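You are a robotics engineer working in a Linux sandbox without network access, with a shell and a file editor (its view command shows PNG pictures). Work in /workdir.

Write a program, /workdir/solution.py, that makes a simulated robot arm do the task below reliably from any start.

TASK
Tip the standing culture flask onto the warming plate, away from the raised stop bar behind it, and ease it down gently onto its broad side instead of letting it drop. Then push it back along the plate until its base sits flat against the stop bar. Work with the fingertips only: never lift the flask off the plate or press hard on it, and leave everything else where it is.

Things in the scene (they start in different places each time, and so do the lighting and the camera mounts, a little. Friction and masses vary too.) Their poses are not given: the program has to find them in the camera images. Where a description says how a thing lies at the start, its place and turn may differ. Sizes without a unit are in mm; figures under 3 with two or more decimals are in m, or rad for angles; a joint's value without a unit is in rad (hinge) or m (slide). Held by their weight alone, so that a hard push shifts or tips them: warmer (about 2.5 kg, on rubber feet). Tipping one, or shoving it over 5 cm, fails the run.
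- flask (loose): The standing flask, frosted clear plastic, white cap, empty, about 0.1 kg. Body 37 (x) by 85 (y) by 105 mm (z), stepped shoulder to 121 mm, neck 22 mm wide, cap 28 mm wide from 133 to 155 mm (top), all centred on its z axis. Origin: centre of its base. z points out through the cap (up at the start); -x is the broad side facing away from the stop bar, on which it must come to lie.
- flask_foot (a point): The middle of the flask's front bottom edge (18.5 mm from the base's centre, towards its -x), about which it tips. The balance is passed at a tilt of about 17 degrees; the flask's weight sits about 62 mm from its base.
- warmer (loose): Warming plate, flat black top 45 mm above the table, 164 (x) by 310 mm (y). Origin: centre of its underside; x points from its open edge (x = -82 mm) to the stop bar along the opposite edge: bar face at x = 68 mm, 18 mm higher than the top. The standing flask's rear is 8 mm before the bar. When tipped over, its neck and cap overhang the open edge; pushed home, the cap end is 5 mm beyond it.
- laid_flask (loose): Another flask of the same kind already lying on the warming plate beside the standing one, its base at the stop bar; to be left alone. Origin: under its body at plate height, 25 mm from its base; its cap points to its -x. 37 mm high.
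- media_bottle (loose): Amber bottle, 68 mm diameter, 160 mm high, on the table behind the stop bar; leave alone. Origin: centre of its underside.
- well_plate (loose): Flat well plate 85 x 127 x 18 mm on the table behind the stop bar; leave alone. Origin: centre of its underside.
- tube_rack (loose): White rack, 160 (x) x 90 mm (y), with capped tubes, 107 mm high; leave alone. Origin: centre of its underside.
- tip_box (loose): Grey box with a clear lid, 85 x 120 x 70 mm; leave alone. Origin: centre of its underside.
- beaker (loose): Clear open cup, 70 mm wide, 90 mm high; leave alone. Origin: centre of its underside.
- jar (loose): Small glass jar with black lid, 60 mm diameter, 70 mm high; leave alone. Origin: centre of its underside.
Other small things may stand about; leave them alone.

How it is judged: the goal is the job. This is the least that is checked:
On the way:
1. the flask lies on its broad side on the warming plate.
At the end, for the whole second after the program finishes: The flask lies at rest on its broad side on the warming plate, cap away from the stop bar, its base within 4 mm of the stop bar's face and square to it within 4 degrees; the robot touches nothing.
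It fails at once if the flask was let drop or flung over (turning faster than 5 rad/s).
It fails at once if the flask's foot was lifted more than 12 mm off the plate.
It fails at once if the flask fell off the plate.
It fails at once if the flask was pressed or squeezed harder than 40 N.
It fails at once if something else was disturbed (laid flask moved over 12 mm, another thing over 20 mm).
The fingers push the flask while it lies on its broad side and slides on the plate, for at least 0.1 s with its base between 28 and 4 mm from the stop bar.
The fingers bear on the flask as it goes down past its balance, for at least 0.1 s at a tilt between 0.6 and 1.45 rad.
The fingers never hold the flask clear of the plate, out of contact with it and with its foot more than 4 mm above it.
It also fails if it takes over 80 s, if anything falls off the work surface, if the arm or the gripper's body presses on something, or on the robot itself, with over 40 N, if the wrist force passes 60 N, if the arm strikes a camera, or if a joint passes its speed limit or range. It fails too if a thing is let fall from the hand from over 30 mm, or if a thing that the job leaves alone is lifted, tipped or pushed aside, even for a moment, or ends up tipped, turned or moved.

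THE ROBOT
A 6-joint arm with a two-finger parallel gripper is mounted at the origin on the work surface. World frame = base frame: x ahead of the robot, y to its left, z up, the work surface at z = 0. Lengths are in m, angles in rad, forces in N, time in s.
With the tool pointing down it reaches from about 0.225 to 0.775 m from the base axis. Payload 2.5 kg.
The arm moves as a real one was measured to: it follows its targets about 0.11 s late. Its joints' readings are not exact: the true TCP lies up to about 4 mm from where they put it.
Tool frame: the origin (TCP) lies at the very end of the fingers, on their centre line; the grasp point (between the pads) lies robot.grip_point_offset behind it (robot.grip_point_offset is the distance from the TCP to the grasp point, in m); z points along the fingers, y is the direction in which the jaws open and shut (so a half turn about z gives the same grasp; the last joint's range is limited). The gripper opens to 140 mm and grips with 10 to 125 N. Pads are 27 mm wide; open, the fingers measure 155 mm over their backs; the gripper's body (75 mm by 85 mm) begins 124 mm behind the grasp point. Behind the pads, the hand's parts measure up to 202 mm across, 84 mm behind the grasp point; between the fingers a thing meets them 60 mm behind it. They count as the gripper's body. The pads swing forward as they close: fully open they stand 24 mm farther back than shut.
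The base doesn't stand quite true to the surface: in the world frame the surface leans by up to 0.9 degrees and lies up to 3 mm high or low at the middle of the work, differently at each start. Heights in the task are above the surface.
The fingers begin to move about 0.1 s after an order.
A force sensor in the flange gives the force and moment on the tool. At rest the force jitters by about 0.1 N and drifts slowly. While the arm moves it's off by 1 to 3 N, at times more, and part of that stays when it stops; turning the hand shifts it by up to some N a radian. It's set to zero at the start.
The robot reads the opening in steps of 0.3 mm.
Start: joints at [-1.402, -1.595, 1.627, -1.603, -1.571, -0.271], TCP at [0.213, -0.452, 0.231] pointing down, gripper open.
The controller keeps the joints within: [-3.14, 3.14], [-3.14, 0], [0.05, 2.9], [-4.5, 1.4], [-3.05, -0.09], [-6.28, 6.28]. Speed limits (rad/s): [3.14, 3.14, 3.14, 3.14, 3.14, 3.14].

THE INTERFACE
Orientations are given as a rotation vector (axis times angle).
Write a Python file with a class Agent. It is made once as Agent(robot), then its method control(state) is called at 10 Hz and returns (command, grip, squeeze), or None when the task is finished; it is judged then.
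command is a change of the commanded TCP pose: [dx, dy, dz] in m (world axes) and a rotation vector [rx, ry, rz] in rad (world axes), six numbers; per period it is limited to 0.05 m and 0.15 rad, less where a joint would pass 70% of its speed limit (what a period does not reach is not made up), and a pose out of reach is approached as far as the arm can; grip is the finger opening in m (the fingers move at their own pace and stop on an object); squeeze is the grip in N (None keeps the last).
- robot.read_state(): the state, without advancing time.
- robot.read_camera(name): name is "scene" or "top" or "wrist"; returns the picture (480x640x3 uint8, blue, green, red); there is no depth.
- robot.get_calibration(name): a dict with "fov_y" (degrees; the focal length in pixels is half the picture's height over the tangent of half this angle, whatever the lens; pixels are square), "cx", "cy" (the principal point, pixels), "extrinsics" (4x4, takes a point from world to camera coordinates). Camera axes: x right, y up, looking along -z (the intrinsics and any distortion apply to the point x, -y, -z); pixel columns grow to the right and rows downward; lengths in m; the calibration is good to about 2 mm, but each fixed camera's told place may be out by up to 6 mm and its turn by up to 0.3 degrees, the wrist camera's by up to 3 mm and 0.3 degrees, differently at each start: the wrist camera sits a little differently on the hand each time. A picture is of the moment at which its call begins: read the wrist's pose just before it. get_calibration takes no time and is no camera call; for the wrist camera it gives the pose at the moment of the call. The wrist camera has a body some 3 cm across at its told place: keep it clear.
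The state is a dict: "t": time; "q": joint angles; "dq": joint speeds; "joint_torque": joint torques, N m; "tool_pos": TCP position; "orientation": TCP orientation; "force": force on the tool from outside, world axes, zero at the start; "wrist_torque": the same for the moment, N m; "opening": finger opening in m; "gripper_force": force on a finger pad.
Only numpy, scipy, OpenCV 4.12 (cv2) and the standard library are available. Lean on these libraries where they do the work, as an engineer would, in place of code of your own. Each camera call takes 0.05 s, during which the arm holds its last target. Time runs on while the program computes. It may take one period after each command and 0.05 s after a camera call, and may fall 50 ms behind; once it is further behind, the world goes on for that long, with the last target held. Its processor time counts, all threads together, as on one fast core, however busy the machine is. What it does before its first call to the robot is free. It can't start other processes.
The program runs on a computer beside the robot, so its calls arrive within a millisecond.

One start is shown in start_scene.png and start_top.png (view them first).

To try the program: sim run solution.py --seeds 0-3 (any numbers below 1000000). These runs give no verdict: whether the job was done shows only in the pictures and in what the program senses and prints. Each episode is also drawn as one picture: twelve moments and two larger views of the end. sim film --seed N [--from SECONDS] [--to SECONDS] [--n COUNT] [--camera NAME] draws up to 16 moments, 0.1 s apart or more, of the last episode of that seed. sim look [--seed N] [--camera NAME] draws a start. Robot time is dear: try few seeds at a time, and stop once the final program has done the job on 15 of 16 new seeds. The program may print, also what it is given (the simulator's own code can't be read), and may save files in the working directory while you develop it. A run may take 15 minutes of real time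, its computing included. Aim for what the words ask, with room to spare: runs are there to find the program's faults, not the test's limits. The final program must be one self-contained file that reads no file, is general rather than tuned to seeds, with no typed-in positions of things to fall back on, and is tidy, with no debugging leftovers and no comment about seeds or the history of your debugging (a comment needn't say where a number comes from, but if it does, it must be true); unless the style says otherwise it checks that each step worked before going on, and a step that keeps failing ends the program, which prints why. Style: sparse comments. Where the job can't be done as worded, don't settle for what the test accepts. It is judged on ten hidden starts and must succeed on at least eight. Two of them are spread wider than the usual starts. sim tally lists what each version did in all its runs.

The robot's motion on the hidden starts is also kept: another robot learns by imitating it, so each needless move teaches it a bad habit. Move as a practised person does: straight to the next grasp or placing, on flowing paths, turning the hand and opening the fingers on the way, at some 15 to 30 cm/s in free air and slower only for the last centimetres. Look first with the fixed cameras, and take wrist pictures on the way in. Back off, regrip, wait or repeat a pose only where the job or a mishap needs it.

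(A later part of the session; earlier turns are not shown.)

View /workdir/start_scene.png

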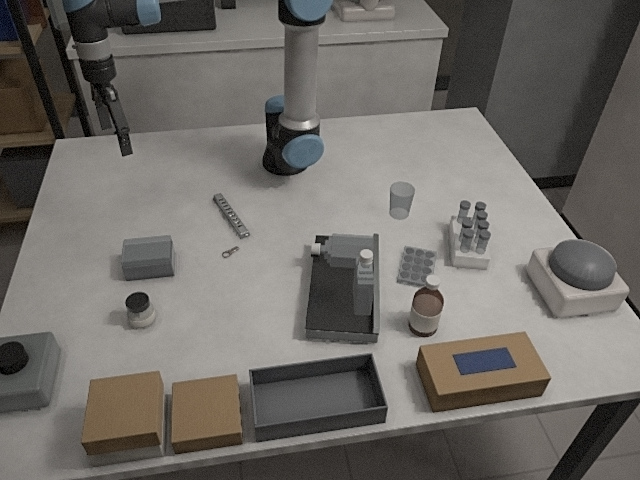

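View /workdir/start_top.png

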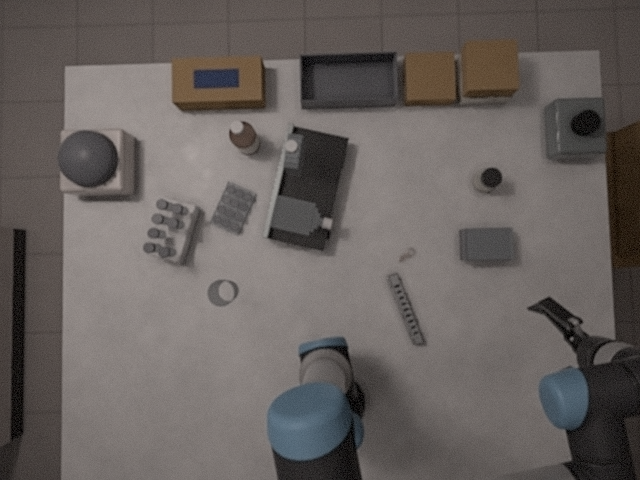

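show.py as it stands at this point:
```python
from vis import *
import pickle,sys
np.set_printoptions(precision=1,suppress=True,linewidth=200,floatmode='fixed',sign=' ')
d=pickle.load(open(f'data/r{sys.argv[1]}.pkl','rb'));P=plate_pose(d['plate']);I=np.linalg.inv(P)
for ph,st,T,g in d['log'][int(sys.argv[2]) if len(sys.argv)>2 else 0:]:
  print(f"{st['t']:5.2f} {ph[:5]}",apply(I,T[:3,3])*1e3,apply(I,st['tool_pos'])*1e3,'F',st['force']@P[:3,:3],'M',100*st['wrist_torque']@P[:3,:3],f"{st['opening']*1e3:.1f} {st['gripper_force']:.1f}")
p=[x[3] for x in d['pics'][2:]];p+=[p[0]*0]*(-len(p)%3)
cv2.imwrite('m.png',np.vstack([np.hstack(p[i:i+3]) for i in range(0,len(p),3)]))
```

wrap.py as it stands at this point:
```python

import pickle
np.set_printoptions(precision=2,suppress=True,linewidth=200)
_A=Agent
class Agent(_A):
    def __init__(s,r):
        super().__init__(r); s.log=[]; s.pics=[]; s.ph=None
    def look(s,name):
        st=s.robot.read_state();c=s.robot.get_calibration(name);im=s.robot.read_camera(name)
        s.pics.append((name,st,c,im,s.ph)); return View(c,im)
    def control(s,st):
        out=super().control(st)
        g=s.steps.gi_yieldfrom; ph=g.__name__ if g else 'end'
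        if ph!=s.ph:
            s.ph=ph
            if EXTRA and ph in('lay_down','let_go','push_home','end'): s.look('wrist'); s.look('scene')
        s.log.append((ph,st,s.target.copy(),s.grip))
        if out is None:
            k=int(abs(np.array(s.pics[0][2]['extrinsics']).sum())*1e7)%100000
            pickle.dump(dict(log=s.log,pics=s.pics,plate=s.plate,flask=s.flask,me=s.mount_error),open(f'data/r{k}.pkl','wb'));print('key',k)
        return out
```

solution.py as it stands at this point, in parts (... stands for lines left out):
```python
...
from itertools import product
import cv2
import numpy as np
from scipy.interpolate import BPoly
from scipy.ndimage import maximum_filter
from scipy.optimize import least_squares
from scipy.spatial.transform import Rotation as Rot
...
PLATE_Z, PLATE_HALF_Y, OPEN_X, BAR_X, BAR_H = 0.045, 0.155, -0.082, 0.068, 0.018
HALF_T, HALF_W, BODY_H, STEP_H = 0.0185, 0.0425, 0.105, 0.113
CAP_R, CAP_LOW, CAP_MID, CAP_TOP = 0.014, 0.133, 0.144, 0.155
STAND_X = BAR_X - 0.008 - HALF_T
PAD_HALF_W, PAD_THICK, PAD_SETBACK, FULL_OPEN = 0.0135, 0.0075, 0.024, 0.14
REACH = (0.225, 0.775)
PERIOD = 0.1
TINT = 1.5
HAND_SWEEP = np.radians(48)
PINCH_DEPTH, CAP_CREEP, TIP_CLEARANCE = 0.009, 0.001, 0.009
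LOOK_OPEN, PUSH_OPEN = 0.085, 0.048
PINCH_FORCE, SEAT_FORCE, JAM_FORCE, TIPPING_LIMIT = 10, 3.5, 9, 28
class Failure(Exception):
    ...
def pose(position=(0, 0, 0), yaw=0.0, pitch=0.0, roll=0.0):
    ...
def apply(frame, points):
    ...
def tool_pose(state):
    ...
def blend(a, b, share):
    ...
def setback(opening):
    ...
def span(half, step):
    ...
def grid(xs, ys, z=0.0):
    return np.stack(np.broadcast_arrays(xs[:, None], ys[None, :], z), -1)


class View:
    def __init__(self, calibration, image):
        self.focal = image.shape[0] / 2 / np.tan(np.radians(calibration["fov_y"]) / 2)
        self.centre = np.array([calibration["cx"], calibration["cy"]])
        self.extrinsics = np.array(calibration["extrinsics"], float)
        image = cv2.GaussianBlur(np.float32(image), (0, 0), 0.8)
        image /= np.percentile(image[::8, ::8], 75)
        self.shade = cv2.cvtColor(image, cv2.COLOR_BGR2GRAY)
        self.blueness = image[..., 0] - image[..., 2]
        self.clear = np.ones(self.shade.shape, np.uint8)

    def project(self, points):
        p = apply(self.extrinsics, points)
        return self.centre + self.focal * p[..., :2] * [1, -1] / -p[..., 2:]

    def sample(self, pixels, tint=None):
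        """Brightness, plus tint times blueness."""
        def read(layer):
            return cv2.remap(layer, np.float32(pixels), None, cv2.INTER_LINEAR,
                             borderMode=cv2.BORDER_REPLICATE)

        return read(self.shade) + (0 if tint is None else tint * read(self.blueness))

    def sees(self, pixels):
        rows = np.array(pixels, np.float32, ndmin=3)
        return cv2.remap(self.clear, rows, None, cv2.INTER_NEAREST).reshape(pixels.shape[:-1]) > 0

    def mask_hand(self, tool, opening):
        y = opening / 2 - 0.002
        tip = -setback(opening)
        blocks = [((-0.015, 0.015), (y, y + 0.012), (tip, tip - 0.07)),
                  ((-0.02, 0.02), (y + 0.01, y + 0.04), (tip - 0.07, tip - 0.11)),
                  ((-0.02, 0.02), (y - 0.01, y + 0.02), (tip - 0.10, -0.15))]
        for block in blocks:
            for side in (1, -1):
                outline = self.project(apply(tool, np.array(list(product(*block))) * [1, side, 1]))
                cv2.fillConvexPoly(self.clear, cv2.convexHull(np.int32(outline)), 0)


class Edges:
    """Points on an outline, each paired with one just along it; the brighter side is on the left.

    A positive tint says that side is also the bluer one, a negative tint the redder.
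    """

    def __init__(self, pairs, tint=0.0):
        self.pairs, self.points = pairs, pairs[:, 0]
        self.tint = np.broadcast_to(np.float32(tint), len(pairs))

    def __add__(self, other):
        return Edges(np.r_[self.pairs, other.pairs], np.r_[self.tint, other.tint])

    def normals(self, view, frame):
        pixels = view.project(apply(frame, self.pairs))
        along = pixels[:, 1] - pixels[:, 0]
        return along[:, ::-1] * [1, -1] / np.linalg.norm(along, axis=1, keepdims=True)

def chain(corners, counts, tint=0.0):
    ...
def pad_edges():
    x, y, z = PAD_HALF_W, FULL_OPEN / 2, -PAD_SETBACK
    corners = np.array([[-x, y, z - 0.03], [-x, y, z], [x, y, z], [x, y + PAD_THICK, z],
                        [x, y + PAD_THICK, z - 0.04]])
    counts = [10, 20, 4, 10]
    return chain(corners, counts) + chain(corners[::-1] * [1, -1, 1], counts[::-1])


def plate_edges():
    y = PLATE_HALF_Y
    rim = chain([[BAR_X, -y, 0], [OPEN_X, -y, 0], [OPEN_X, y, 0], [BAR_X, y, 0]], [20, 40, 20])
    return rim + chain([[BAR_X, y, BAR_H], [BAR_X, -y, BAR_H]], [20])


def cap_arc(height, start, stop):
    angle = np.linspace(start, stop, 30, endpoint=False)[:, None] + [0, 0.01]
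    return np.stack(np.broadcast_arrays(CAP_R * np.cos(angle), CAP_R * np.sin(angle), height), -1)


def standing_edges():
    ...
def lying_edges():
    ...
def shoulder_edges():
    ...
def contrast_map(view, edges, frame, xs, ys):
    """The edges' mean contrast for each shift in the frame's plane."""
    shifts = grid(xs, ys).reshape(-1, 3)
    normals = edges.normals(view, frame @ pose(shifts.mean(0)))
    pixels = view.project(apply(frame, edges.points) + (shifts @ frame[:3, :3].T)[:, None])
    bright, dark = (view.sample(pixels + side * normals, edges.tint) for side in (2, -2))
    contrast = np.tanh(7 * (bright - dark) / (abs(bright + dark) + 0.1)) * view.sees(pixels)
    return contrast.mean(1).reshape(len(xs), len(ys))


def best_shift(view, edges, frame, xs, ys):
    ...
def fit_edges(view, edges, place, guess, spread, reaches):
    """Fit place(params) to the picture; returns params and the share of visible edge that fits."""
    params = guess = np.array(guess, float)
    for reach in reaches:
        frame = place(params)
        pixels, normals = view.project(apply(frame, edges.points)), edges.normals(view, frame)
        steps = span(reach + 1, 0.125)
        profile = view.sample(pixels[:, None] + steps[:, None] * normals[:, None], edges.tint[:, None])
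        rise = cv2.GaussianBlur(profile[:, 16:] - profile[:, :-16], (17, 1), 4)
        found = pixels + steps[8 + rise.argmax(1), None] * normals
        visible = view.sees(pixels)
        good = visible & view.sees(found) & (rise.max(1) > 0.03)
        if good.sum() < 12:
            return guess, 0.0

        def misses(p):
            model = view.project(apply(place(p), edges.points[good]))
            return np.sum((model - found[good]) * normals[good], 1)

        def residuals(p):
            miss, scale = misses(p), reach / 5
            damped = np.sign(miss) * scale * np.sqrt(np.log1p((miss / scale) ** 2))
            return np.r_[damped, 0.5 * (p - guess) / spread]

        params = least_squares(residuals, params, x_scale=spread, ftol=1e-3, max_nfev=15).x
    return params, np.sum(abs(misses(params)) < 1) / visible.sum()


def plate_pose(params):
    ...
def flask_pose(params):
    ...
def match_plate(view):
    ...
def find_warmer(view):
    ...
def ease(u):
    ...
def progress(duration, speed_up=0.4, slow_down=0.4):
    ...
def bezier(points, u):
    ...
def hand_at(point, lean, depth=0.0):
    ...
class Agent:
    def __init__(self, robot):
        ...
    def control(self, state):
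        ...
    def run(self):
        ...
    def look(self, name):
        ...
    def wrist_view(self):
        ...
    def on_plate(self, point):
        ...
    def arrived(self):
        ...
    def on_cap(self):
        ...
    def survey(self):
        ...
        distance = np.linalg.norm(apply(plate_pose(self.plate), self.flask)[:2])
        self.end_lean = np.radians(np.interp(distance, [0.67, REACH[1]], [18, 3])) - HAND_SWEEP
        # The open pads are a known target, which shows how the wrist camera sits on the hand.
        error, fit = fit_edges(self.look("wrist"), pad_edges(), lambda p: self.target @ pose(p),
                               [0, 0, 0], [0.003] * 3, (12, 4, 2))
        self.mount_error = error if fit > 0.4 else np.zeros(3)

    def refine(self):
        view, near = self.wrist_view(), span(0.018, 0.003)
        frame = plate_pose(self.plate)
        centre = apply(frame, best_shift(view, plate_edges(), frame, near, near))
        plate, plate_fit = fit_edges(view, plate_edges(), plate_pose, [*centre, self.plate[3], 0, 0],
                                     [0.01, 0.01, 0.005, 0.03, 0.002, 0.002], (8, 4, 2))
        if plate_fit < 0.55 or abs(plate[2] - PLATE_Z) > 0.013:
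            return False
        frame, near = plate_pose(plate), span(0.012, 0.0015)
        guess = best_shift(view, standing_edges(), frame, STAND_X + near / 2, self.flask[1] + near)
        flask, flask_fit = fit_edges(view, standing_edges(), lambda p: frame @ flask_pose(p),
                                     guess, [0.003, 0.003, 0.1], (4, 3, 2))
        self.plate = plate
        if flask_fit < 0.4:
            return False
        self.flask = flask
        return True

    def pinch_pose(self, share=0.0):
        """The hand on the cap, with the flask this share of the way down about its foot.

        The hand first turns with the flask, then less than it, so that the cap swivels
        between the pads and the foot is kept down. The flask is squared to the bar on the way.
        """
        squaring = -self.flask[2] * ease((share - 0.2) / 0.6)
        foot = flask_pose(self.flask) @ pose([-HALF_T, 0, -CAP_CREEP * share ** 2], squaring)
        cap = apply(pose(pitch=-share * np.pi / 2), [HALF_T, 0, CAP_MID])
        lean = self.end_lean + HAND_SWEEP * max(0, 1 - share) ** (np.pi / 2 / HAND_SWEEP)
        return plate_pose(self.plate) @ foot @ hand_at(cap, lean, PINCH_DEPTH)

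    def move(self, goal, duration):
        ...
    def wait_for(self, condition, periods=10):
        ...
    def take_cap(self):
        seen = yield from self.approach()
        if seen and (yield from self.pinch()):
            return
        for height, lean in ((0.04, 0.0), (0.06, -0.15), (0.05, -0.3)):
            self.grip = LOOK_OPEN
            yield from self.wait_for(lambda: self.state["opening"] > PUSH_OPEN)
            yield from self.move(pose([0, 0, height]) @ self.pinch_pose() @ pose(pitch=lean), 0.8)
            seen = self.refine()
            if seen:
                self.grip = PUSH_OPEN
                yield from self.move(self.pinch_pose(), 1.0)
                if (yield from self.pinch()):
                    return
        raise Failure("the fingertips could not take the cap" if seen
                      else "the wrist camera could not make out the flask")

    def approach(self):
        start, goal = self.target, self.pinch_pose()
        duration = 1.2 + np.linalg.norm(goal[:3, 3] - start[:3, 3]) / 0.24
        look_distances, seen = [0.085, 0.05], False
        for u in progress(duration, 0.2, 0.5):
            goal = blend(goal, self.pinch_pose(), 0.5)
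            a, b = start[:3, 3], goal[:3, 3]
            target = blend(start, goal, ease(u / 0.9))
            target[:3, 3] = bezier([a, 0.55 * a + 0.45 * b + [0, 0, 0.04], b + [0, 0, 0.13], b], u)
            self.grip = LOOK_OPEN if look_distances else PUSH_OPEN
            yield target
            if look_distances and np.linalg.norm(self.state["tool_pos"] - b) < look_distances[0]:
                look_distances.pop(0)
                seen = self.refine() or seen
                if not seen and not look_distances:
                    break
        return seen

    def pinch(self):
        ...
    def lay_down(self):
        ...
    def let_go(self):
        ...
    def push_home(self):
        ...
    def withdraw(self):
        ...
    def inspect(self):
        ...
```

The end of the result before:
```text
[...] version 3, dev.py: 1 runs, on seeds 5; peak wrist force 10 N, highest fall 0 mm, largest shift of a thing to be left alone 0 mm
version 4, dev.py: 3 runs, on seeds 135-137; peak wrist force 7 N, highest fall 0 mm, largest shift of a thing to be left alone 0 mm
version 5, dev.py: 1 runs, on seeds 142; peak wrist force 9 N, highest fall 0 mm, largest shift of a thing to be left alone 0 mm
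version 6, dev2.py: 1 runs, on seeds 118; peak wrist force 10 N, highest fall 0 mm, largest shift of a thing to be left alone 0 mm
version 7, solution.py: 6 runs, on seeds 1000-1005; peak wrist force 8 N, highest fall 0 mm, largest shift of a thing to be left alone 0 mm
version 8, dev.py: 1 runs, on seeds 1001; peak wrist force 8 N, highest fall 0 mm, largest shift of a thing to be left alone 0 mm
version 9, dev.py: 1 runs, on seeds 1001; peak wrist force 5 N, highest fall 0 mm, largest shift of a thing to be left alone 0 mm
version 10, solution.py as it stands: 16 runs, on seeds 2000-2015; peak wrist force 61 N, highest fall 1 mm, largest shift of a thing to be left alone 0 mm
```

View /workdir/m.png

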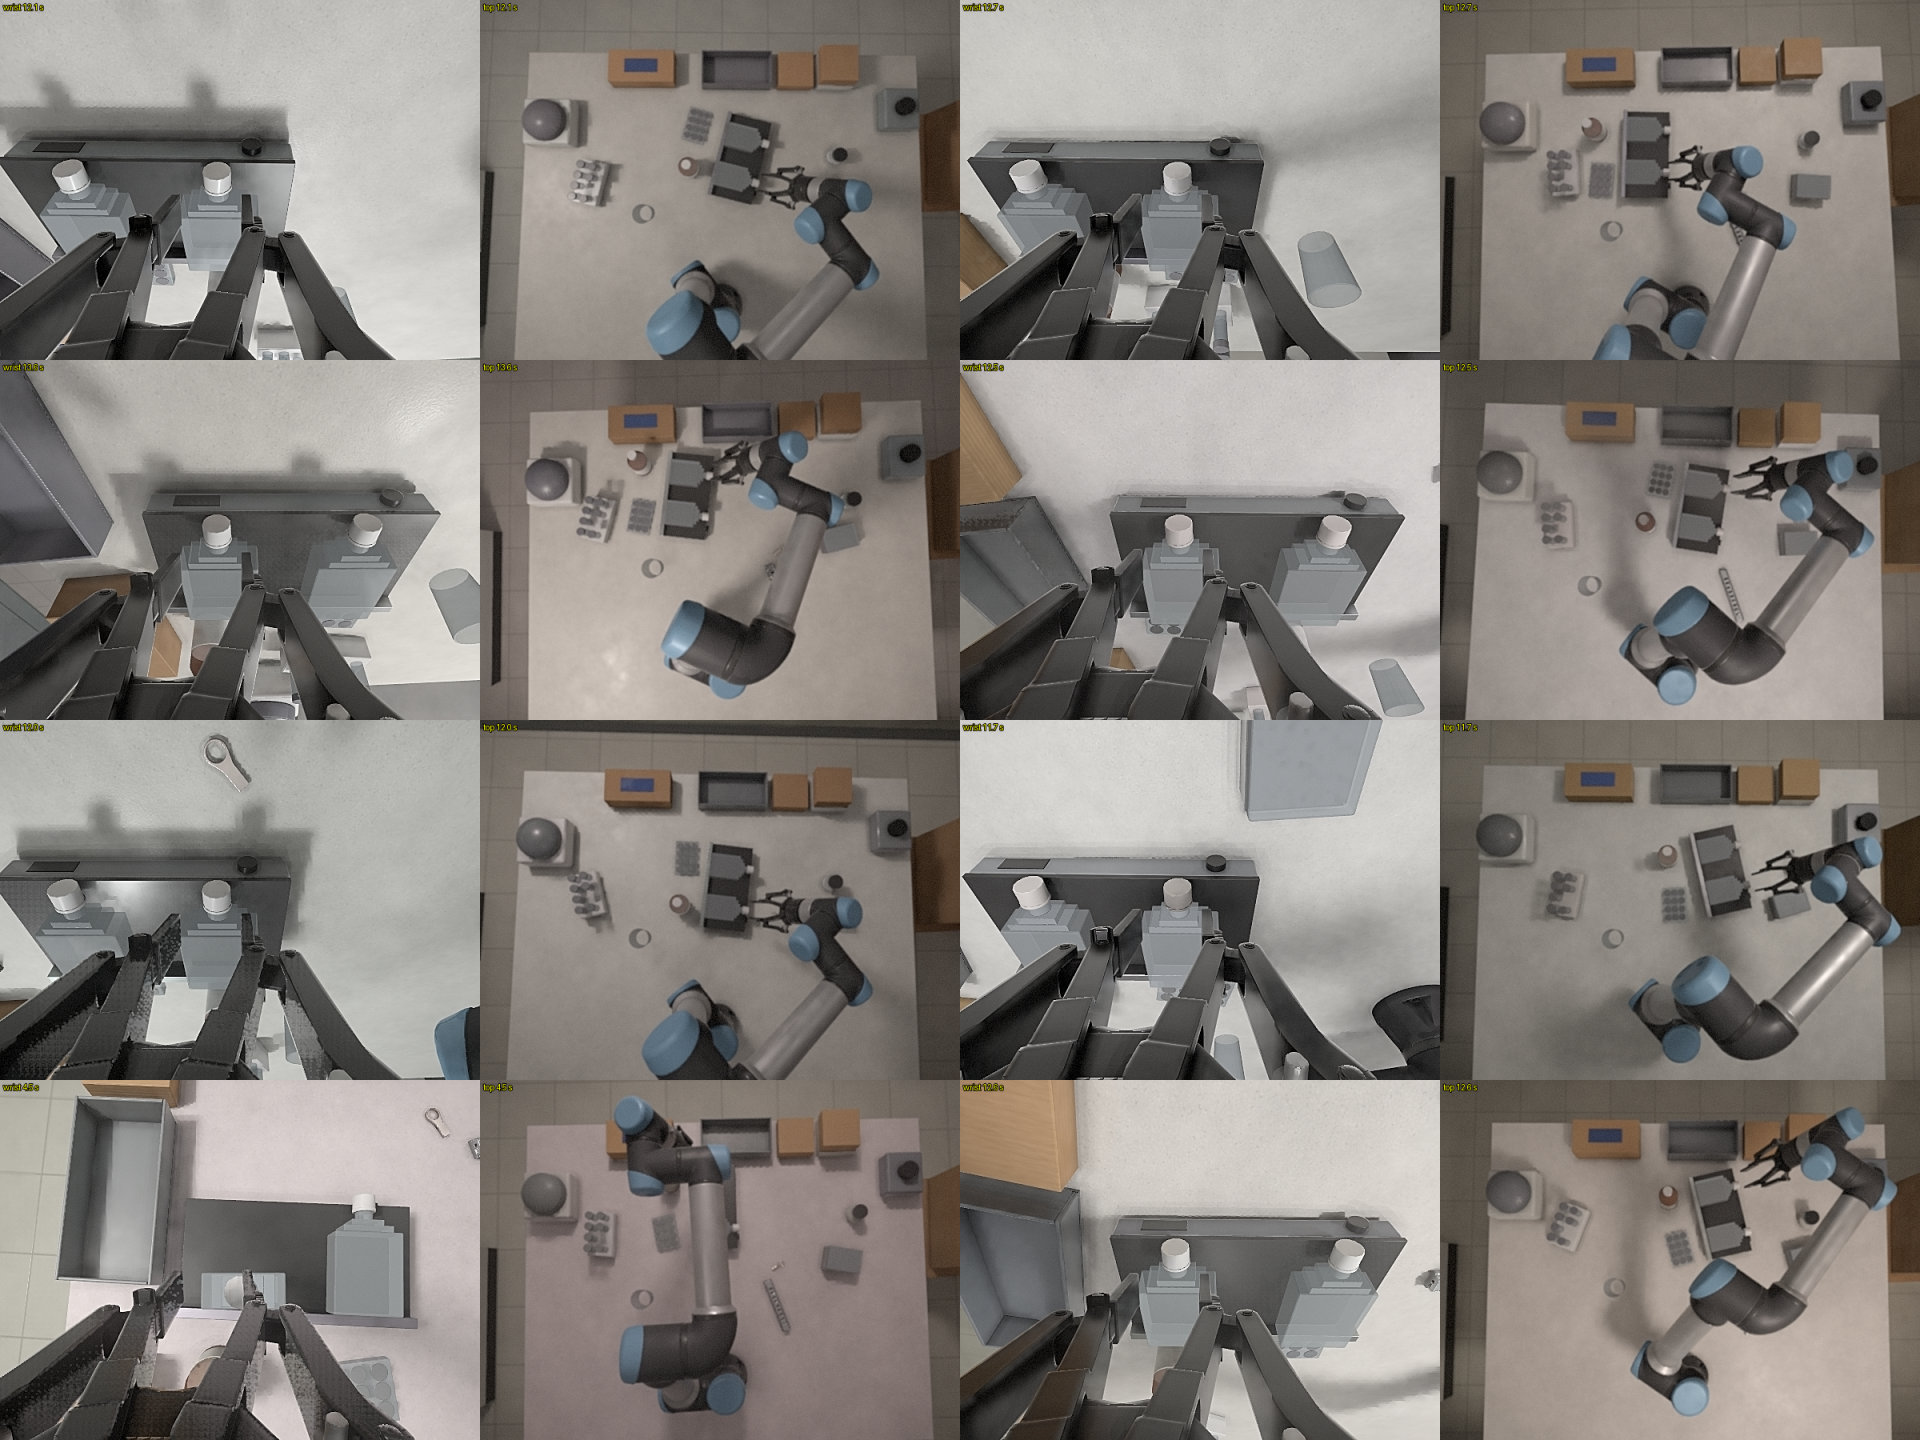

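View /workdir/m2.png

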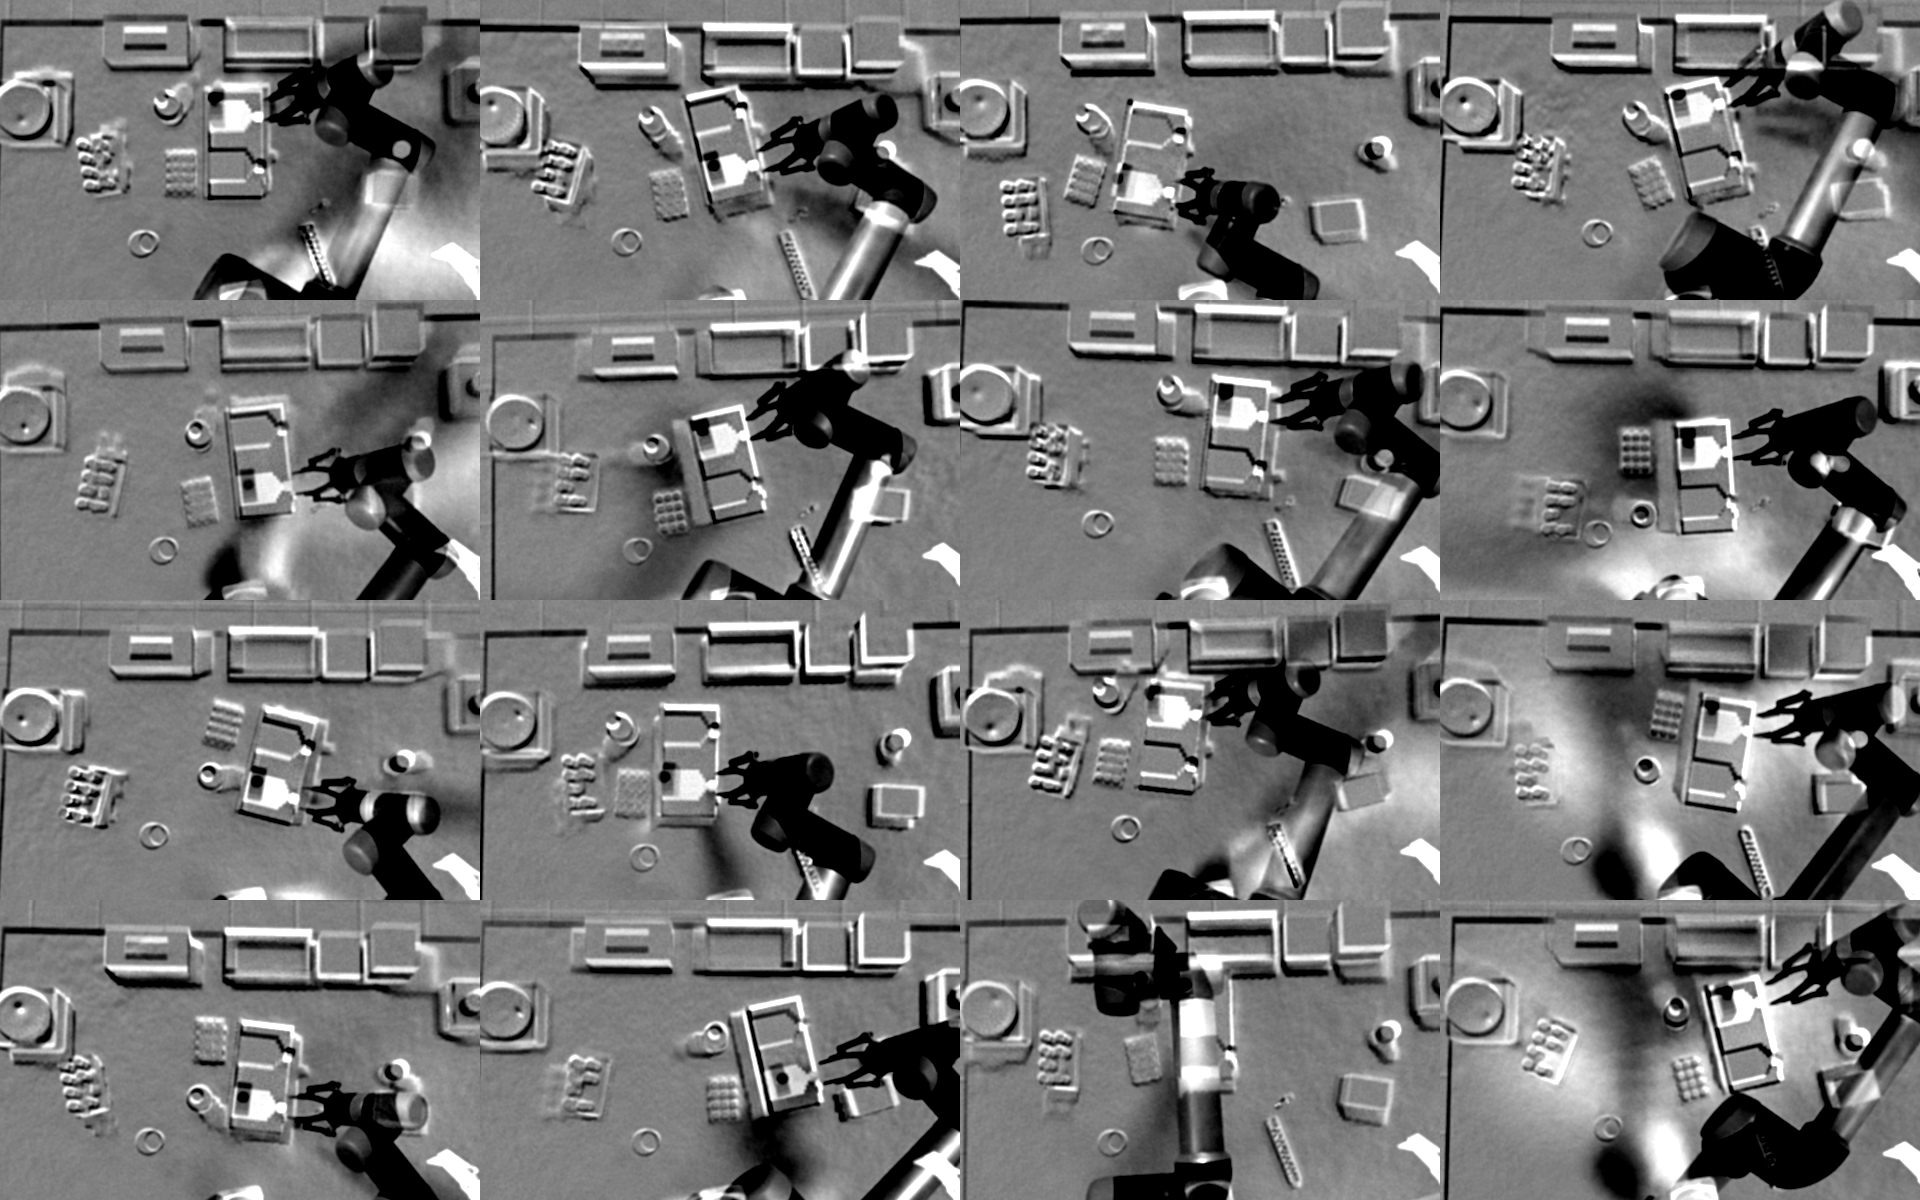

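```bash
cd /workdir; (cat solution.py; echo EXTRA=0; sed "s/        if out is None:/        if len(s.pics)>=4: out=None\n        if out is None:/" wrap.py) > dev.py; sim run dev.py --seeds 2014 | tee o1; k=$(awk '/key/{print $2}' o1); python3 t3.py | grep -A2 r$k; python3 show.py $k 26 | cut -c1-90; python3 - $k <<'E'
from solution import *
import pickle,sys
d=pickle.load(open(f'data/r{sys.argv[1]}.pkl','rb'));P=plate_pose(d['plate']);A=[]
for n,st,c,im,ph in [d['pics'][i] for i in(0,2,3)]:
  v=View(c,im)
  if n=='wrist':v.extrinsics=v.extrinsics@pose(tool_pose(st)[:3,:3]@d['me']);o=np.array([100,100]);k=1.6;w=400
  else:o=np.int32(v.project(P[:3,3]))-80;k=4;w=160
  im=cv2.resize(im[o[1]:o[1]+int(w*.95),o[0]:o[0]+w],None,fx=k,fy=k)
  for p in v.project(apply(P,np.r_[plate_edges().points,apply(flask_pose(d['flask']),standing_edges().points)])):cv2.circle(im,tuple(np.int32((p-o+.5)*k)),1,(0,0,255),-1)
  A.append(im)
cv2.imwrite('m.png',np.hstack(A))
E
```

View /workdir/m.png

```text
seed 2014: ran (5.82 s, 1.12 s of it while the program computed)
  peaks (forces smoothed over 0.04 s; joint_speed as a share of its limit): {'wrist_N': 1.32, 'joint_speed': 0.31}
  printed:
    key 97121
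seed 2014 drawn, picture: /workdir/pics/film_41_2014.png
1 run
data/r97121.pkl [576.26  30.52  45.  ] 91.0 [  40.5 -101.5    0. ] [-0.18  1.5   1.93] [0.7] 1.32
   True [595.68  32.89  41.44] 91.03 [ 40.68 -95.62] 2.4 [0.74, 0.59] 0.034
   False [613.97  33.83  44.68] 91.1 [ 40.68 -95.62] 2.4 [0.75, 0.39] 0.024
 3.82 take_ [ -3.1 -28.4 196.6] [-25.4  -8.0 205.3] F [ 1.8 -0.4 -0.1] M [  1.3 -46.7  -0.
 3.92 take_ [  5.7 -36.4 191.5] [-13.8 -18.7 201.2] F [ 1.7 -0.7 -0.3] M [  1.1 -48.0   0.
 4.02 take_ [ 14.1 -49.7 184.4] [ -3.6 -28.0 196.6] F [ 2.4 -1.0  1.0] M [  2.1 -49.7  -0.
 4.17 take_ [ 20.6 -58.7 177.7] [  6.7 -38.6 190.6] F [ 1.0  1.6  1.7] M [ 15.1 -40.0  -2.
 4.27 take_ [ 25.7 -64.9 171.3] [ 13.7 -49.1 184.6] F [ 2.1 -2.5  0.8] M [  1.3 -48.3  -0.
 4.37 take_ [ 29.6 -69.3 165.2] [ 20.2 -58.0 177.8] F [ 1.1 -1.5  1.4] M [  2.4 -52.1   2.
 4.47 take_ [ 32.8 -81.4 160.8] [ 25.4 -64.4 171.4] F [ 0.0 -1.1  0.2] M [  2.5 -54.5   3.
```

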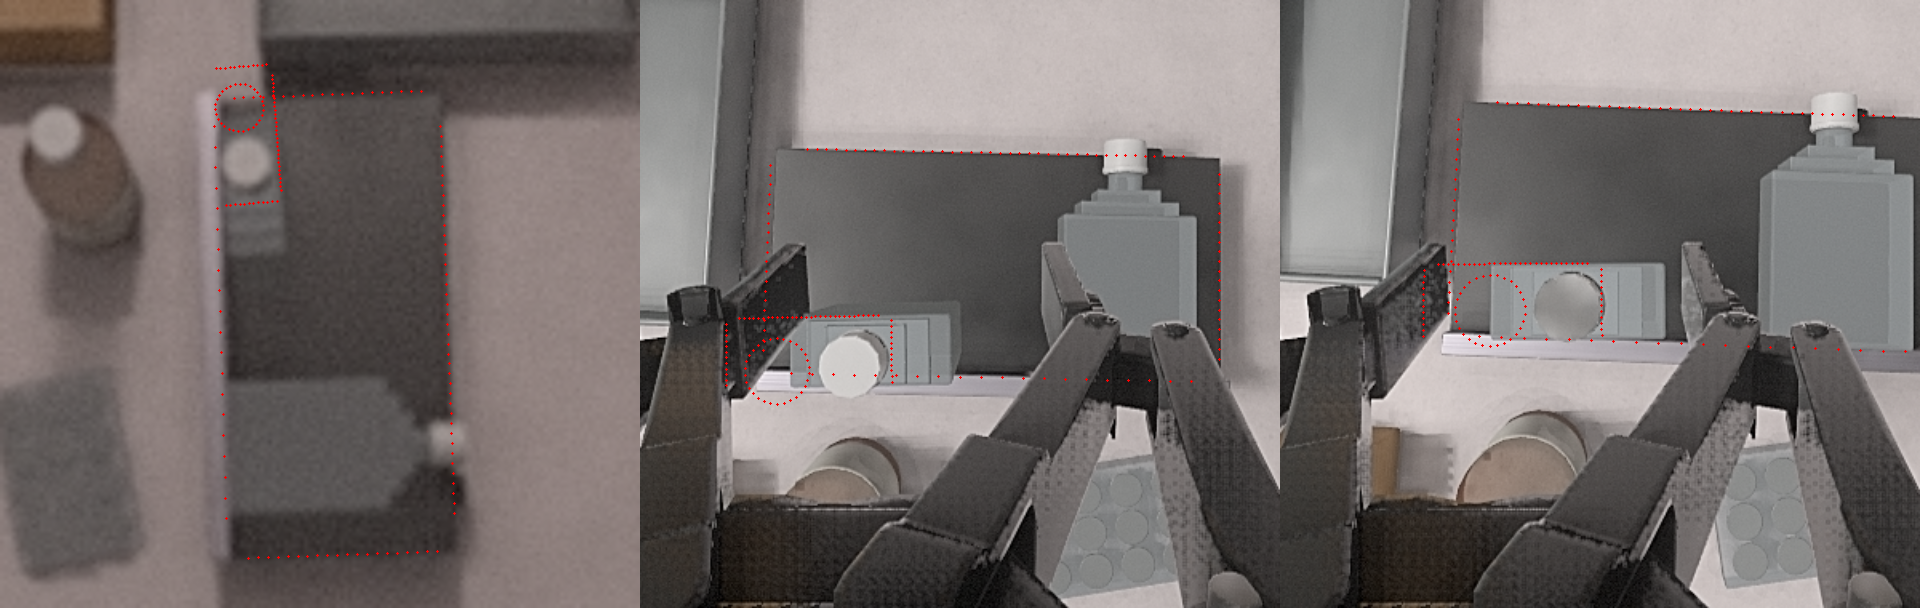

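```bash
cd /workdir; python3 - <<'E'
s=open('solution.py').read()
def rep(a,b):
    global s
    assert a in s,a
    s=s.replace(a,b)
a=s.index("    def refine");b=s.index("    def pinch_pose")
s=s[:a]+'''    def refine(self):
        """Update plate and flask from a wrist picture, but only if both are clearly seen."""
        view, frame = self.wrist_view(), plate_pose(self.plate)
        base = apply(frame, [*self.flask[:2], 0])
        shift = best_shift(view, plate_edges(), frame, span(0.021, 0.003), span(0.051, 0.003))
        plate, fit = fit_edges(view, plate_edges(), plate_pose, [*apply(frame, shift), self.plate[3], 0, 0],
                               [0.01, 0.01, 0.005, 0.03, 0.002, 0.002], (8, 4, 2))
        frame, here = plate_pose(plate), np.zeros(1)
        ends = [contrast_map(view, end, frame, here, here).item() for end in plate_ends()]
        if fit < 0.55 or min(ends) < 0.1 or abs(plate[2] - PLATE_Z) > 0.013:
            return False
        lane = apply(np.linalg.inv(frame), base)[1]
        guess = best_shift(view, standing_edges(), frame, STAND_X + span(0.0075, 0.0015),
                           lane + span(0.03, 0.0015))
        flask, fit = fit_edges(view, standing_edges(), lambda p: frame @ flask_pose(p),
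                               guess, [0.003, 0.003, 0.1], (4, 3, 2))
        if fit < 0.5:
            return False
        self.plate, self.flask = plate, flask
        return True

'''+s[b:]
a=s.index("def plate_edges");b=s.index("def cap_arc")
s=s[:a]+'''def plate_ends():
    y = PLATE_HALF_Y
    return chain([[BAR_X, -y, 0], [OPEN_X, -y, 0]], [20]), chain([[OPEN_X, y, 0], [BAR_X, y, 0]], [20])


def plate_edges():
    y, (one_end, other_end) = PLATE_HALF_Y, plate_ends()
    return (one_end + other_end + chain([[OPEN_X, -y, 0], [OPEN_X, y, 0]], [40])
            + chain([[BAR_X, y, BAR_H], [BAR_X, -y, BAR_H]], [20]))


'''+s[b:]
rep("seen = self.refine() or seen","seen = self.refine()")
open('solution.py','w').write(s)
E
cat > t4.py <<'E'
import sys
src=open('solution.py').read().replace("        if fit < 0.55","        self.ends=ends\n        if fit < 0.55").replace("0.002, 0.002], (8",f"{sys.argv[1]}, {sys.argv[1]}], (8")
exec(src)
import pickle,glob,time
np.set_printoptions(precision=2,suppress=True,linewidth=200);rng=np.random.default_rng(0)
class Rb:
  def read_state(s):return s.p[1]
  def get_calibration(s,n):
    if s.q:s.p=s.q.pop(0)
    return s.p[2]
  def read_camera(s,n):return s.p[3]
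cap=lambda a:np.r_[apply(plate_pose(a.plate),[*a.flask[:2],CAP_MID])*1e3,np.degrees(a.plate[3]+a.flask[2])]
for f in sorted(glob.glob('data/r*')):
  d=pickle.load(open(f,'rb'));r=Rb();r.q=d['pics'][:2];a=Agent(r);a.target=tool_pose(d['log'][0][1]);a.survey();print(f)
  L=[p for p in d['pics'][2:] if p[0]=='wrist']
  for p in L:
    if p[4] not in('approach','take_cap'):continue
    r.p=p;t=time.time();ok=a.refine();t=time.time()-t;ref=cap(a);p0,f0=a.plate,a.flask;e=np.array(a.ends);E=[];bad=0
    for i in range(int(sys.argv[2])):
      dy=rng.uniform(-.04,.04);a.plate=np.r_[apply(plate_pose(p0),[rng.uniform(-.012,.012),dy,0])[:2],PLATE_Z,p0[3]+rng.uniform(-.05,.05),0,0];a.flask=np.array([STAND_X,f0[1]-dy+rng.uniform(-.015,.015),0])
      if a.refine():E.append(abs(cap(a)-ref))
      else:bad+=1
    a.plate,a.flask=p0,f0
    print('  ',ok,ref,np.degrees(p0[4:]),'ends',e,f'{t:.2f}s rejected',bad,'worst',np.max(E,0) if E else '')
  if d['log'][-1][0]=='end':
    r.p=L[-1];a.target=d['log'][-1][2]
    try:a.inspect()
    except Failure as e:print(e)
E
export OMP_NUM_THREADS=1; python3 t4.py 0.002 25; python3 t4.py 0.01 0
```

```text
data/r17518.pkl
   True [430.89  57.19 183.95  83.67] [-0.01  0.03] ends [0.7  0.33] 0.06s rejected 0 worst [0.02 0.01 0.05 0.02]
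   True [430.73  56.91 183.85  83.8 ] [0.01 0.05] ends [0.75 0.59] 0.05s rejected 0 worst [0.02 0.01 0.15 0.02]
Done: the flask lies against the stop bar (gap reads -3.3 mm, skew 0.8 degrees).
data/r2052.pkl
   True [661.39 -48.   181.86 100.75] [-0.05  0.01] ends [1. 1.] 0.05s rejected 0 worst [0.02 0.01 0.04 0.05]
   True [661.16 -48.27 182.   100.88] [-0.06  0.01] ends [0.99 1.  ] 0.04s rejected 0 worst [0.11 0.03 0.03 0.03]
Done: the flask lies against the stop bar (gap reads -0.6 mm, skew 0.7 degrees).
data/r24339.pkl
   True [598.52 -11.29 184.11  79.43] [-0.01  0.  ] ends [0.45 0.65] 0.05s rejected 0 worst [0.04 0.01 0.06 0.04]
   True [598.8  -11.29 184.57  79.73] [-0.07  0.04] ends [0.97 1.  ] 0.06s rejected 0 worst [0.04 0.01 0.03 0.01]
Done: the flask lies against the stop bar (gap reads 0.3 mm, skew -0.2 degrees).
data/r41767.pkl
   True [675.65 156.21 182.55 105.67] [ 0.02 -0.  ] ends [0.4 0.7] 0.05s rejected 0 worst [0.09 0.13 0.04 0.31]
   True [675.85 155.13 182.66 104.24] [0.04 0.05] ends [0.84 0.98] 0.05s rejected 0 worst [0.01 0.01 0.08 0.01]
Done: the flask lies against the stop bar (gap reads -1.1 mm, skew -0.3 degrees).
data/r45041.pkl
   True [664.02 108.57 186.05  92.08] [ 0.   -0.01] ends [0.38 0.63] 0.06s rejected 0 worst [0.02 0.01 0.04 0.07]
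   True [662.93 109.07 185.89  92.74] [ 0.06 -0.03] ends [0.66 0.98] 0.10s rejected 0 worst [0.03 0.01 0.05 0.02]
Done: the flask lies against the stop bar (gap reads -1.1 mm, skew -0.2 degrees).
data/r52692.pkl
   True [406.69 269.81 186.17  85.73] [-0.02  0.08] ends [1.   0.65] 0.06s rejected 0 worst [0.01 0.01 0.05 0.02]
Done: the flask lies against the stop bar (gap reads -2.7 mm, skew 1.3 degrees).
data/r88994.pkl
   True [431.57 -55.18 180.15  96.56] [-0.02  0.06] ends [0.75 0.39] 0.09s rejected 4 worst [0.03 0.01 0.08 0.05]
   True [431.76 -55.59 180.12  96.89] [-0.01  0.09] ends [0.85 0.51] 0.04s rejected 0 worst [0.03 0.01 0.1  0.04]
Done: the flask lies against the stop bar (gap reads -4.1 mm, skew 1.6 degrees).
data/r97121.pkl
   False [677.04  72.78 189.    91.  ] [0. 0.] ends [-0.22  0.62] 0.04s rejected 25 worst 
   False [677.04  72.78 189.    91.  ] [0. 0.] ends [0.06 0.97] 0.04s rejected 25 worst 
data/r17518.pkl
   True [430.68  57.   185.59  83.72] [-0.11  0.5 ] ends [0.7  0.33] 0.08s rejected 0 worst 
   True [430.73  57.01 185.89  83.81] [0.11 0.72] ends [0.75 0.59] 0.06s rejected 0 worst 
Done: the flask lies against the stop bar (gap reads -0.7 mm, skew 0.7 degrees).
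data/r2052.pkl
   True [661.64 -48.23 181.87 100.88] [-0.57  0.3 ] ends [1. 1.] 0.04s rejected 0 worst 
   True [660.76 -48.61 182.09 100.88] [-0.54  0.18] ends [0.99 1.  ] 0.04s rejected 0 worst 
Done: the flask lies against the stop bar (gap reads -1.9 mm, skew 1.0 degrees).
data/r24339.pkl
   True [598.44 -11.41 184.35  79.41] [-0.21  0.01] ends [0.45 0.65] 0.03s rejected 0 worst 
   True [598.82 -11.48 184.39  79.71] [-0.41  0.28] ends [0.97 1.  ] 0.06s rejected 0 worst 
Done: the flask lies against the stop bar (gap reads -0.7 mm, skew 0.2 degrees).
data/r41767.pkl
   True [675.66 156.08 182.24 105.01] [ 0.33 -0.14] ends [0.4 0.7] 0.09s rejected 0 worst 
   True [676.   155.37 180.67 104.21] [0.39 0.82] ends [0.85 0.98] 0.07s rejected 0 worst 
Done: the flask lies against the stop bar (gap reads -2.5 mm, skew 1.5 degrees).
data/r45041.pkl
   True [663.97 108.6  186.12  92.06] [ 0.05 -0.1 ] ends [0.38 0.63] 0.03s rejected 0 worst 
   True [662.81 109.34 185.89  92.77] [ 0.47 -0.26] ends [0.67 0.98] 0.04s rejected 0 worst 
Done: the flask lies against the stop bar (gap reads 0.1 mm, skew -0.4 degrees).
data/r52692.pkl
   True [406.51 269.72 187.69  85.69] [-0.29  0.49] ends [1.   0.65] 0.05s rejected 0 worst 
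Done: the flask lies against the stop bar (gap reads -2.0 mm, skew 0.8 degrees).
data/r88994.pkl
   True [431.78 -55.53 182.42  96.69] [-0.31  0.72] ends [0.75 0.39] 0.03s rejected 0 worst 
   True [431.83 -55.81 182.74  96.88] [-0.36  0.94] ends [0.85 0.51] 0.03s rejected 0 worst 
Done: the flask lies against the stop bar (gap reads -2.0 mm, skew 1.3 degrees).
data/r97121.pkl
   False [677.04  72.78 189.    91.  ] [0. 0.] ends [-0.22  0.63] 0.03s rejected 0 worst 
   False [677.04  72.78 189.    91.  ] [0. 0.] ends [0.05 0.97] 0.02s rejected 0 worst
```

```bash
cd /workdir; python3 - <<'E'
from solution import *
import pickle
np.set_printoptions(precision=0,suppress=True,linewidth=220)
d=pickle.load(open('data/r97121.pkl','rb'));P=plate_pose(d['plate'])
for n,st,c,im,ph in d['pics'][2:4]:
  v=View(c,im);T=tool_pose(st);v.extrinsics=v.extrinsics@pose(T[:3,:3]@d['me']);v.mask_hand(T,st['opening'])
  for e in plate_ends():
    px=v.project(apply(P,e.points));N=e.normals(v,P);m=v.sees(px);q=(px[:,None]+np.arange(-8,9)[:,None]*N[:,None])[m]
    g=v.sample(q);print(m.sum(),'grey',g[:4].mean(0)*100,g[-4:].mean(0)*100);print('  blue',(v.sample(q,1)-g).mean(0)*100,(v.sample(q,1)-g).std(0).mean()*100)
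E
```

```text
9 grey [65. 65. 66. 66. 65. 59. 55. 55. 55. 55. 55. 55. 54. 52. 51. 50. 51.] [64. 64. 64. 65. 63. 58. 56. 57. 57. 57. 56. 55. 53. 51. 50. 50. 51.]
  blue [-2. -2. -2. -2. -2. -2. -2. -3. -3. -3. -3. -3. -3. -3. -3. -3. -3.] 0.13350965
13 grey [40. 40. 40. 39. 39. 39. 37. 38. 47. 60. 66. 67. 66. 66. 67. 67. 67.] [33. 33. 33. 32. 32. 32. 32. 31. 39. 56. 64. 65. 64. 65. 65. 66. 65.]
  blue [-1. -1. -1. -1. -1. -1. -2. -2. -2. -3. -4. -4. -4. -4. -4. -4. -4.] 0.20719407
14 grey [64. 64. 64. 65. 66. 65. 58. 55. 56. 57. 58. 56. 51. 46. 46. 47. 50.] [56. 56. 57. 57. 57. 56. 53. 53. 54. 55. 55. 55. 55. 55. 54. 52. 51.]
  blue [-2. -1. -2. -2. -2. -2. -2. -3. -3. -3. -3. -3. -3. -3. -3. -3. -3.] 0.20455849
20 grey [42. 42. 42. 42. 42. 41. 40. 44. 61. 73. 74. 73. 72. 73. 73. 73. 74.] [29. 30. 30. 30. 30. 29. 28. 29. 43. 63. 69. 68. 67. 67. 67. 68. 69.]
  blue [-1. -1. -1. -1. -1. -1. -2. -2. -3. -3. -4. -4. -4. -4. -4. -4. -4.] 0.21047704
```

```bash
cd /workdir; python3 - <<'E'
s=open('solution.py').read()
def rep(a,b):
    global s
    assert a in s,a
    s=s.replace(a,b)
a=s.index("def plate_ends");b=s.index("def cap_arc")
s=s[:a]+'''def plate_edges(reversal=-1.0):
    y = PLATE_HALF_Y
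    rim = chain([[BAR_X, -y, 0], [OPEN_X, -y, 0], [OPEN_X, y, 0], [BAR_X, y, 0]], [20, 40, 20])
    return Edges(rim.pairs, reversal=reversal) + chain([[BAR_X, y, BAR_H], [BAR_X, -y, BAR_H]], [20])


'''+s[b:]
rep('''a negative tint the redder.
''','''a negative tint the redder.
    Contrast the wrong way round counts with the weight given by reversal.
''')
rep("def __init__(self, pairs, tint=0.0):","def __init__(self, pairs, tint=0.0, reversal=-1.0):")
rep('''len(pairs))

    def __add__(self, other):
        return Edges(np.r_[self.pairs, other.pairs], np.r_[self.tint, other.tint])
''','''len(pairs))
        self.reversal = np.broadcast_to(np.float32(reversal), len(pairs))

    def __add__(self, other):
        return Edges(np.r_[self.pairs, other.pairs], np.r_[self.tint, other.tint],
                     np.r_[self.reversal, other.reversal])

    def strength(self, rise):
        return np.where(rise > 0, rise, -rise * self.reversal)
''')
rep("contrast = np.tanh(7 * (bright - dark) / (abs(bright + dark) + 0.1)) * view.sees(pixels)\n    return contrast.mean(1)","contrast = edges.strength(np.tanh(7 * (bright - dark) / (abs(bright + dark) + 0.1)))\n    return (contrast * view.sees(pixels)).mean(1)")
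rep("rise = cv2.GaussianBlur(profile[:, 16:] - profile[:, :-16], (17, 1), 4)","rise = edges.strength(cv2.GaussianBlur(profile[:, 16:] - profile[:, :-16], (17, 1), 4).T).T")
a=s.index("        shift = best_shift(view, plate_edges()");b=s.index("        lane = apply(np.linalg.inv(frame), base)")
s=s[:a]+'''        edges = plate_edges(reversal=0.6)  # glare can make the plate brighter than its shadow
        shift = best_shift(view, edges, frame, span(0.021, 0.003), span(0.051, 0.003))
        plate, fit = fit_edges(view, edges, plate_pose, [*apply(frame, shift), self.plate[3], 0, 0],
                               [0.01, 0.01, 0.005, 0.03, 0.002, 0.002], (8, 4, 2))
        if fit < 0.55 or abs(plate[2] - PLATE_Z) > 0.014:
            return False
        frame = plate_pose(plate)
'''+s[b:]
open('solution.py','w').write(s)
E
sed -i 's/self.ends=ends/self.ends=[fit]/' t4.py; export OMP_NUM_THREADS=1; python3 t4.py 0.002 25 | grep -v Done
```

```text
data/r17518.pkl
   True [430.9   57.19 183.93  83.66] [-0.01  0.03] ends [0.83] 0.07s rejected 0 worst [0.02 0.01 0.06 0.02]
   True [430.72  56.91 183.92  83.81] [0.01 0.05] ends [0.86] 0.06s rejected 0 worst [0.02 0.01 0.09 0.02]
data/r2052.pkl
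   True [661.39 -47.99 181.85 100.79] [-0.06  0.01] ends [0.87] 0.07s rejected 0 worst [0.01 0.01 0.02 0.04]
   True [661.14 -48.27 182.01 100.9 ] [-0.06  0.01] ends [0.86] 0.03s rejected 0 worst [0.1  0.03 0.04 0.03]
data/r24339.pkl
   True [598.53 -11.3  184.12  79.42] [-0.01  0.  ] ends [0.86] 0.06s rejected 0 worst [0.03 0.02 0.11 0.03]
   True [598.77 -11.29 184.57  79.72] [-0.07  0.04] ends [0.91] 0.07s rejected 0 worst [0.06 0.01 0.03 0.02]
data/r41767.pkl
   True [675.68 156.27 182.57 105.5 ] [ 0.02 -0.  ] ends [0.86] 0.05s rejected 0 worst [0.1  0.09 0.04 0.3 ]
   True [675.86 155.13 182.63 104.25] [0.04 0.05] ends [0.89] 0.03s rejected 0 worst [0.03 0.01 0.09 0.02]
data/r45041.pkl
   True [664.01 108.57 186.05  92.04] [ 0.   -0.01] ends [0.85] 0.06s rejected 0 worst [0.01 0.01 0.05 0.05]
   True [662.92 109.07 185.91  92.73] [ 0.06 -0.03] ends [0.86] 0.04s rejected 0 worst [0.01 0.01 0.02 0.03]
data/r52692.pkl
   True [406.69 269.8  186.18  85.74] [-0.02  0.08] ends [0.93] 0.05s rejected 0 worst [0.01 0.01 0.03 0.03]
data/r88994.pkl
   True [431.58 -55.18 180.15  96.58] [-0.02  0.06] ends [0.82] 0.04s rejected 4 worst [0.02 0.01 0.09 0.04]
   True [431.76 -55.6  180.13  96.92] [-0.01  0.09] ends [0.85] 0.03s rejected 0 worst [0.02 0.01 0.11 0.05]
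data/r97121.pkl
   True [678.77  74.54 184.78  93.25] [-0.01 -0.01] ends [0.84] 0.06s rejected 0 worst [0.12 0.16 1.66 0.04]
   True [678.4   74.65 185.57  93.71] [-0.02 -0.04] ends [0.86] 0.06s rejected 0 worst [0.46 0.04 5.65 0.02]
```

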